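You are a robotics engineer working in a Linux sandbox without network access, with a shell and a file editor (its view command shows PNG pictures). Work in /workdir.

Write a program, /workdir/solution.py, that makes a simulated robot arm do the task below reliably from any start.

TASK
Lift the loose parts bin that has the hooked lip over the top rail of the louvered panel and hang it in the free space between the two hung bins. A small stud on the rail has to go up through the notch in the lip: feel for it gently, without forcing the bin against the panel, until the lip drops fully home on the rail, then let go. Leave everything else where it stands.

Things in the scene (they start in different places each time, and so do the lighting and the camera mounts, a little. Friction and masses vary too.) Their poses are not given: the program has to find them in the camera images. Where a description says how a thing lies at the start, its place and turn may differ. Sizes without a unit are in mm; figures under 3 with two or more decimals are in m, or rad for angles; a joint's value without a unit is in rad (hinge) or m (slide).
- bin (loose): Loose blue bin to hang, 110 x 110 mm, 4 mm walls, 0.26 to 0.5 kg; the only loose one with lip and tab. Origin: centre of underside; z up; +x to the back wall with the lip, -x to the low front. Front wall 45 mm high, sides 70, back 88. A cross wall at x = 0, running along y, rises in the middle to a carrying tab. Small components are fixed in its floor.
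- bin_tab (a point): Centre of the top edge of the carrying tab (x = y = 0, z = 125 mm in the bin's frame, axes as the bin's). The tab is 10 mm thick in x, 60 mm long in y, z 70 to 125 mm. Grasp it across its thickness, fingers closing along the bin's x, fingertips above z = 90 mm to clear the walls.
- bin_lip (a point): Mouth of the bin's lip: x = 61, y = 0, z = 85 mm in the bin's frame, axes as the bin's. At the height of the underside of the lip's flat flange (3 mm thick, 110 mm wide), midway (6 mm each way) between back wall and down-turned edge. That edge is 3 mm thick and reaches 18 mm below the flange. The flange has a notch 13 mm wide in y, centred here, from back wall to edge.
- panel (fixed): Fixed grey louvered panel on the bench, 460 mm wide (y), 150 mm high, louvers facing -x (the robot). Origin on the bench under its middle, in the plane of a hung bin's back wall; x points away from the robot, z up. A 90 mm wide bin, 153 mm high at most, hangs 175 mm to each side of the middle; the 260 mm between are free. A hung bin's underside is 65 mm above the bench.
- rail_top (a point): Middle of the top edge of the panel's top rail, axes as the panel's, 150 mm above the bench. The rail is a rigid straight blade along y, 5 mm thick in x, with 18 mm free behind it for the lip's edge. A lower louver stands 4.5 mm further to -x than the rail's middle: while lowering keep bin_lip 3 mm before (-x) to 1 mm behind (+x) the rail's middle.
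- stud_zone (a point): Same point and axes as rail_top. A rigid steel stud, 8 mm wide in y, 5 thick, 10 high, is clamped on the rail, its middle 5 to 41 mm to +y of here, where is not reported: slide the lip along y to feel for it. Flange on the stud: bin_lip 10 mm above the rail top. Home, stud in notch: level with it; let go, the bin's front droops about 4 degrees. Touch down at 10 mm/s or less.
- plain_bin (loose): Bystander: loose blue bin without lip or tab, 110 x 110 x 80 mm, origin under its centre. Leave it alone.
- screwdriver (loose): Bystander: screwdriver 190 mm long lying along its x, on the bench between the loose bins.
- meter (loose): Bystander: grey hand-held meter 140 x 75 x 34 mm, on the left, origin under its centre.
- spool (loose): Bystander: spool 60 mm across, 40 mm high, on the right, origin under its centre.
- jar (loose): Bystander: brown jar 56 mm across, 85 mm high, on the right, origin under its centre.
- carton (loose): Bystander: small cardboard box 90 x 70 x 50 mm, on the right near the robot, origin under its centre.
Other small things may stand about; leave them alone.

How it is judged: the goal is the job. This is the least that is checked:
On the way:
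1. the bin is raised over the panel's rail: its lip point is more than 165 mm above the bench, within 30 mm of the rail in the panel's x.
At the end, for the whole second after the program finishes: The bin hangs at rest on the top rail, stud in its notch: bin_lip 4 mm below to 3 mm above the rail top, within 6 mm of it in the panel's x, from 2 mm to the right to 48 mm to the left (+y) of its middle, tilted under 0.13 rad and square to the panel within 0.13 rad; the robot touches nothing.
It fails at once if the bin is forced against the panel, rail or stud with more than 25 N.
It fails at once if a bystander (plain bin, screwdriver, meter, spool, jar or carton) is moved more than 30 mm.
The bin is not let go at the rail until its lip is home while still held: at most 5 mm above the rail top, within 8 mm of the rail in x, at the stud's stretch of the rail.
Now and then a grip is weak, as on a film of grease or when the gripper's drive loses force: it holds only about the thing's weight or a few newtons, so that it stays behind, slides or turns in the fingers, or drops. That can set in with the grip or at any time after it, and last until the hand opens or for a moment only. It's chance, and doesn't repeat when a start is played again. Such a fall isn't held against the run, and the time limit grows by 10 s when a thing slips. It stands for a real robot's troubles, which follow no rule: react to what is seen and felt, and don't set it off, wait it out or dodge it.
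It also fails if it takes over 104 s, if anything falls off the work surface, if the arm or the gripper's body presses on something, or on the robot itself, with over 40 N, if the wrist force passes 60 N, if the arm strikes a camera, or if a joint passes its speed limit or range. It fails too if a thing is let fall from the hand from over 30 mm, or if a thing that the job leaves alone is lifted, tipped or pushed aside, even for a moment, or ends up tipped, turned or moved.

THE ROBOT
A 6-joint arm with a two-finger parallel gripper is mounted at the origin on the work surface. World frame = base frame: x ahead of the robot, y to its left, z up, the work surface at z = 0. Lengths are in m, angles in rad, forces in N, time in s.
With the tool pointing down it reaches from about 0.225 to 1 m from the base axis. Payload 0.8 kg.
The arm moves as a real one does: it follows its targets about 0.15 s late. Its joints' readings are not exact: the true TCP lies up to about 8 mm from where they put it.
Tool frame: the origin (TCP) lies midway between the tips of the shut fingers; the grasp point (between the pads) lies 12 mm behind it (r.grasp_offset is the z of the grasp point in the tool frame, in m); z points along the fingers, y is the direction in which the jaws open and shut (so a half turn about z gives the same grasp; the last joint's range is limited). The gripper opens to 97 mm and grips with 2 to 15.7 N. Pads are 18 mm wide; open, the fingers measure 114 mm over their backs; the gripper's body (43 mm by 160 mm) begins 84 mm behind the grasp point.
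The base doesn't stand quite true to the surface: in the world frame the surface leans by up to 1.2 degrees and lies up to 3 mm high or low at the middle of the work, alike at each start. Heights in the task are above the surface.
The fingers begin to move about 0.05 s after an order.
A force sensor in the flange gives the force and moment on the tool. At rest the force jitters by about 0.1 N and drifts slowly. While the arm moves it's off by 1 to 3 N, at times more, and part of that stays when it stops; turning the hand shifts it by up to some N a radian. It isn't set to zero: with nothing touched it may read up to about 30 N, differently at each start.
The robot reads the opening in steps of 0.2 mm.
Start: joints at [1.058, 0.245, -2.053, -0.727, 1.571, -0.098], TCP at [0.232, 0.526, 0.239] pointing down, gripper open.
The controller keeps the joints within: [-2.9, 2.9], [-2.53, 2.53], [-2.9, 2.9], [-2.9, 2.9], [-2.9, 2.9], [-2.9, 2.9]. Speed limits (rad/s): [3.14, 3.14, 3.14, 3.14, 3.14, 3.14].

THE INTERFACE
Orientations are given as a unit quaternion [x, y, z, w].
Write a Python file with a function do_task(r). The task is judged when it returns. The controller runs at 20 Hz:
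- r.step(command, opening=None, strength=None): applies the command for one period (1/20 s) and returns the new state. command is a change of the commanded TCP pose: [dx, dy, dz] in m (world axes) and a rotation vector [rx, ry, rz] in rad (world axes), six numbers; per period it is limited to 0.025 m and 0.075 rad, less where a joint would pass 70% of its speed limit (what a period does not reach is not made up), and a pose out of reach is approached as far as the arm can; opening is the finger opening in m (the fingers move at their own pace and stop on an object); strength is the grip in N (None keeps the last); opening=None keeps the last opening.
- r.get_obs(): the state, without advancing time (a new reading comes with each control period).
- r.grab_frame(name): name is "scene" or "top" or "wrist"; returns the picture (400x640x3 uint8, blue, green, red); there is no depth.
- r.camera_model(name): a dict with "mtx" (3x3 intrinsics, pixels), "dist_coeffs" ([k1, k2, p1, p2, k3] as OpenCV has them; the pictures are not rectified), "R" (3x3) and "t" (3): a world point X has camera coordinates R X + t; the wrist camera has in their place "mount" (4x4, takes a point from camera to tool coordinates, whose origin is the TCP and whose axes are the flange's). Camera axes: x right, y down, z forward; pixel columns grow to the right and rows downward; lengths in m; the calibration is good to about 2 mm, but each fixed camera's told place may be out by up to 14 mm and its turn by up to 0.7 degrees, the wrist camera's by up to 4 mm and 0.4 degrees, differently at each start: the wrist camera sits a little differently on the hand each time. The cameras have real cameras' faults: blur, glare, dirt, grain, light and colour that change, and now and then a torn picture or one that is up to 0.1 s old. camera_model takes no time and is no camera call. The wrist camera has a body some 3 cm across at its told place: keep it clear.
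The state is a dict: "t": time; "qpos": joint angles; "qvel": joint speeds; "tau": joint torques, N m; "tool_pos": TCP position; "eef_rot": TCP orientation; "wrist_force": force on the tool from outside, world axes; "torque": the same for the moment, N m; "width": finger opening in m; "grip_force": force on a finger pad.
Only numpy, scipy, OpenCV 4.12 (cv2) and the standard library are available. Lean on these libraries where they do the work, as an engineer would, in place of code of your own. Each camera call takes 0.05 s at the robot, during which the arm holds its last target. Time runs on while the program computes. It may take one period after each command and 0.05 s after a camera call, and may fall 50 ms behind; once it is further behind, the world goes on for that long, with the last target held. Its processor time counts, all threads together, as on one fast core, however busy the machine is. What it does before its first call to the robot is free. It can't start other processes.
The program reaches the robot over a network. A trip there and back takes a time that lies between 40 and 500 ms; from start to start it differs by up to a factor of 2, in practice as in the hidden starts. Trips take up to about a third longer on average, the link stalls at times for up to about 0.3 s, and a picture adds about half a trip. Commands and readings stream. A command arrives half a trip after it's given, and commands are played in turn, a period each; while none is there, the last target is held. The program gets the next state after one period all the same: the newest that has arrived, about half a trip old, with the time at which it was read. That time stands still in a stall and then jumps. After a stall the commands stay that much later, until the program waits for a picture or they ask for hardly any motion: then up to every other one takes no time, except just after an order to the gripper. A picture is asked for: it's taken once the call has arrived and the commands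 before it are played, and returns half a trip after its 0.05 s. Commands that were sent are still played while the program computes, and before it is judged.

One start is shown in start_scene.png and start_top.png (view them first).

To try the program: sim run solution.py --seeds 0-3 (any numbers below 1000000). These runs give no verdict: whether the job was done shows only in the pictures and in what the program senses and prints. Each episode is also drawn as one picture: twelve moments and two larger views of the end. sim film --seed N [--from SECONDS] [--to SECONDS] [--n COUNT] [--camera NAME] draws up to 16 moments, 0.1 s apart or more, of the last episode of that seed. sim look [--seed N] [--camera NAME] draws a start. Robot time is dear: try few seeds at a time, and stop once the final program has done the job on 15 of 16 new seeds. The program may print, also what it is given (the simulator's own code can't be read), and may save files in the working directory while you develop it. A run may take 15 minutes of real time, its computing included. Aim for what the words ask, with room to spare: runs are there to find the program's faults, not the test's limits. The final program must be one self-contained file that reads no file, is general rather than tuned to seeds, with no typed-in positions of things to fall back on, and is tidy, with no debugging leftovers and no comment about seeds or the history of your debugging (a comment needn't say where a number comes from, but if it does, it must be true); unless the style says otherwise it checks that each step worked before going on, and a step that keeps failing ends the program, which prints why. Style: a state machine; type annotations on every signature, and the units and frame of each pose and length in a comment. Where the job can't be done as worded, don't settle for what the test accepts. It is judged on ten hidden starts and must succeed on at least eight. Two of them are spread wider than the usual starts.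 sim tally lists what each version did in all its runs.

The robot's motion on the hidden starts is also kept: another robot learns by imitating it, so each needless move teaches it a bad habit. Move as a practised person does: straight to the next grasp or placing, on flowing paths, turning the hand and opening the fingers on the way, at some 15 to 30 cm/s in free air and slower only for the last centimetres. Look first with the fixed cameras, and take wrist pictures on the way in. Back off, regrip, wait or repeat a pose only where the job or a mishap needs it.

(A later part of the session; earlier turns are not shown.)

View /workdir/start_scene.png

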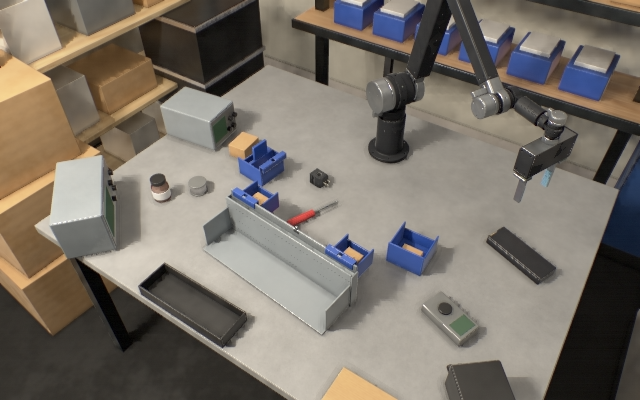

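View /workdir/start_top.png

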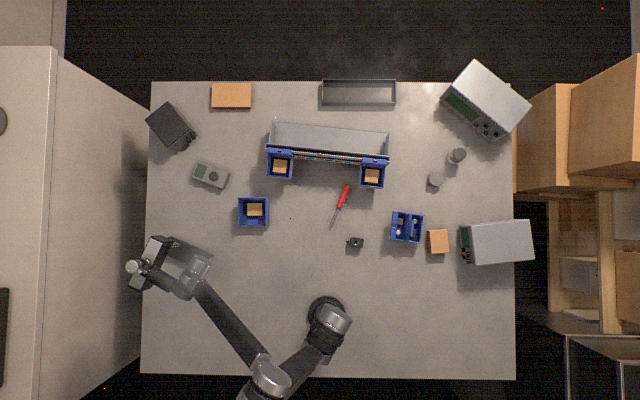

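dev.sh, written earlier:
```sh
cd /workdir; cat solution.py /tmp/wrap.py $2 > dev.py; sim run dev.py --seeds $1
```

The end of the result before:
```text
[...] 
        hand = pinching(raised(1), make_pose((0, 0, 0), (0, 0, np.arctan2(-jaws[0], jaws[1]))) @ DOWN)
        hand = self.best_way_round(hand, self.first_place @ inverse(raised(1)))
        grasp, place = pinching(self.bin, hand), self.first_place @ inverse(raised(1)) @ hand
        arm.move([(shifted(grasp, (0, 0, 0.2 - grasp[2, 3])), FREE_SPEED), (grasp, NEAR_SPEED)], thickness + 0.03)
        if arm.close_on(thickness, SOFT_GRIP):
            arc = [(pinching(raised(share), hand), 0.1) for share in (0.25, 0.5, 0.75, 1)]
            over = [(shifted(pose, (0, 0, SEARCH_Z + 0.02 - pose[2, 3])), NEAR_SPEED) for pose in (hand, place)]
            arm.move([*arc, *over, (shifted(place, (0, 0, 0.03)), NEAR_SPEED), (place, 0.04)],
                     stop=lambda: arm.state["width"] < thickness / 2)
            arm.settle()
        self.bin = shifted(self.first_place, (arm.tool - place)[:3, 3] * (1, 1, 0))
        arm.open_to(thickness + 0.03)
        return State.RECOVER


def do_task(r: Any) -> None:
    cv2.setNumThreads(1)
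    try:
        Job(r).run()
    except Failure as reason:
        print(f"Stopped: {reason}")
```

View /workdir/pics/part_1_112.png

```bash
cd /workdir && cat /tmp/dev.sh /tmp/wrap.py /tmp/v.py /tmp/ed.py; cat /tmp/h3.py; ls data
```

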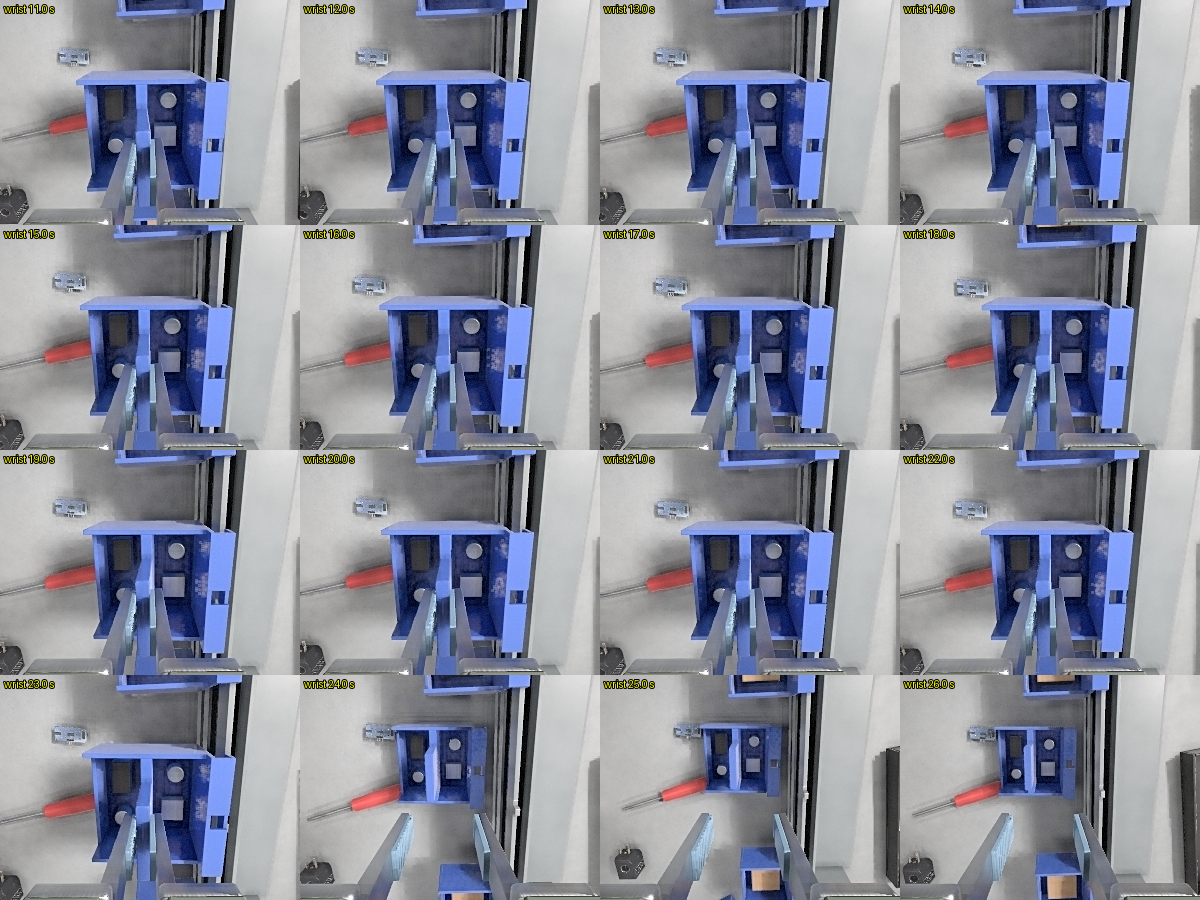

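```text
cd /workdir; cat solution.py /tmp/wrap.py $2 > dev.py; sim run dev.py --seeds $1

import pickle as _pk, time as _tm, traceback as _tb
_L={'steps':[],'frames':[],'ev':[]}
def _spy(name):
    f=globals()[name]
    def g(*a,**k):
        t=_tm.process_time(); o=f(*a,**k)
        _L['ev'].append((name,len(_L['frames'])-1,o,[x for x in a if isinstance(x,np.ndarray)],_tm.process_time()-t)); return o
    globals()[name]=g
for _n in ('fit_bin','fit_rail','find_rail','find_stud','find_panel','find_bin','find_fallen'): _spy(_n)
class _R:
    def __init__(s,r): s.r=r
    def __getattr__(s,n): return getattr(s.r,n)
    def step(s,c,opening=None,strength=None):
        c,opening,strength=_hook(s,c,opening,strength)
        o=s.r.step(c,opening,strength); _L['steps'].append((np.array(c),o,s.job.lip() if s.job.panel is not None else None,_L.get('state'))); return o
    def grab_frame(s,n):
        im=s.r.grab_frame(n); _L['frames'].append((n,im,s.r.camera_model(n),s.r.get_obs())); return im
def _hook(s,c,o,g): return c,o,g
_rep=Job.report
def _report(self,text):
    if text.isupper(): _L['state']=text
    _rep(self,text)
    if text in ('LOWER','ALIGN','RECOVER','STAND_UP'): _pk.dump(_L,open(f'data/r{_L["key"]}.pkl','wb'))
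Job.report=_report
def do_task(r):
    cv2.setNumThreads(1)
    R=_R(r); R.job=Job(R); key=int(abs(r.camera_model('top')['t'][0])*1e7); print('key',key); _L['key']=key
    try: R.job.run()
    except Failure as e: print('Stopped',e)
    except Exception: print(_tb.format_exc())
    print('shares',[round(float(e[2][0]),2) for e in _L['ev'] if e[0]=='fit_bin'],'stud',[e[2] and round(e[2]*1000,1) for e in _L['ev'] if e[0]=='find_stud'])
    print('railz',[round(float(e[2][2,3])*1000,1) for e in _L['ev'] if e[0]=='fit_rail' and e[2] is not None])
    _pk.dump(_L,open(f'data/r{key}.pkl','wb'))
import sys; sys.path.insert(0,'/tmp')
from fx import *
def load(key): return pickle.load(open(f'/workdir/data/r{key}.pkl','rb'))
def view(L,i):
    n,im,m,o=L['frames'][i]
    return View(im,m,make_pose(o['tool_pos'],Rotation.from_quat(o['eef_rot']).as_rotvec()),o['width'])
def show(L,i,s=1.5,bin=None,panel=None):
    n,im,m,o=L['frames'][i];v=view(L,i)
    im=np.uint8(255*np.clip(im/np.percentile(im,99.5),0,1)**.7);im=cv2.resize(im,None,fx=s,fy=s,interpolation=cv2.INTER_CUBIC)
    dot=lambda p,c:[cv2.circle(im,tuple(np.int32(((q+.5)*s-.5)*16)),14,c,-1,cv2.LINE_AA,4) for q in p.reshape(-1,2)]
    fb=[e[2] for e in L['ev'] if e[0]=='fit_bin' and e[1]==i]
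    if bin is None and fb: bin=max(fb,key=lambda x:x[0])[1]
    if bin is not None: dot(visible_rim(v,bin,WHOLE_RIM)[1],(0,255,255))
    fr=[e[2] for e in L['ev'] if e[0]=='fit_rail' and e[1]==i and e[2] is not None]
    if panel is None and fr: panel=fr[-1]
    if panel is not None:
        for x,z in ((RAIL_BACK,RAIL_Z),(.0205,.135)): dot(lines_along_rail(v,panel,np.array([x]),z,np.arange(-.1,.13,.008)),(0,0,255))
        for e in L['ev']:
            if e[0]=='find_stud' and e[1]==i and e[2] is not None: dot(v.project(apply(panel,[0,e[2],.16])),(0,255,0))
    cv2.putText(im,f"{i} t={o['t']:.1f}",(5,20),0,.7,(0,255,0),2)
    return im
def sheet(ims,c=2):
    ims=ims+[ims[0]*0]*(-len(ims)%c);cv2.imwrite('/tmp/a.png',np.vstack([np.hstack(ims[i:i+c]) for i in range(0,len(ims),c)]))
def trace(L,t0,t1,k=1):
    np.set_printoptions(precision=2,suppress=True,linewidth=200)
    for c,o,lip,st in L['steps'][::k]:
        if t0<=o['t']<=t1: print(f"{o['t']:.2f}",st,np.round(c[:3]*1000,1),np.round(lip*1000,1),o['wrist_force'].round(1),o['torque'],round(o['width']*1000,1),round(o['grip_force'],1))
if __name__=='__main__':
    sheet([show(load(a.split(':')[0]),int(i)) for a in sys.argv[1:] for i in a.split(':')[1].split(',')])
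def pp(P): return None if P is None else np.r_[P[:3,3]*1000,Rotation.from_matrix(P[:3,:3]).as_euler('ZYX',degrees=True)].round(1)
def events(L):
    for e in L['ev']:
        if e[0]=='fit_bin': print(e[0],e[1],round(e[2][0],2),pp(e[2][1]),'tool in bin',pp(inverse(e[2][1])@view(L,e[1]).tool))
        elif e[0]!='find_stud': print(e[0],e[1],pp(e[2]))
s=open('/workdir/solution.py').read()
def rep(a,b):
    global s
    assert s.count(a)==1,(a,s.count(a)); s=s.replace(a,b)
def block(a,b,new):
    global s
    i=s.index(a); j=s.index(b,i); s=s[:i]+new+s[j:]
def save(): open('/workdir/solution.py','w').write(s)
_n={}
def _hook(s,c,o,g):
    st=_L.get('state');_n[st]=_n.get(st,0)+1
    want,k,weak={272685:('CARRY',3,1),41229:('LOWER',20,1),160067:('GRASP',1,1),75510:('CARRY',30,1),89297:('CARRY',42,0),307473:('ALIGN',12,1)}[_L['key']]
    if st==want and _n[st]==k:
        if weak: _n['weak']=1
        else: o=0.016
    if not weak and st==want and _n[st]==k+3: o=0.0
    if _n.get('weak')==1 and s.job.arm.state['width']<.012: _n['weak']=2
    if _n.get('weak')==2 and o is not None and o>.02: _n['weak']=0
    if _n.get('weak'): g=2.0
    return c,o,g
back.pkl
f134328.pkl
f160067.pkl
f171537.pkl
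f177960.pkl
f185532.pkl
f197195.pkl
f200219.pkl
f211234.pkl
f258238.pkl
f272685.pkl
f41229.pkl
f42735.pkl
f51839.pkl
f63879.pkl
f75510.pkl
f89297.pkl
lean.pkl
p0.pkl
p1.pkl
r134328.pkl
r160067.pkl
r185532.pkl
r197195.pkl
r200219.pkl
r20026.pkl
r272685.pkl
r307473.pkl
r41229.pkl
r42735.pkl
r75510.pkl
r89297.pkl
survey.pkl
tipped.pkl
```

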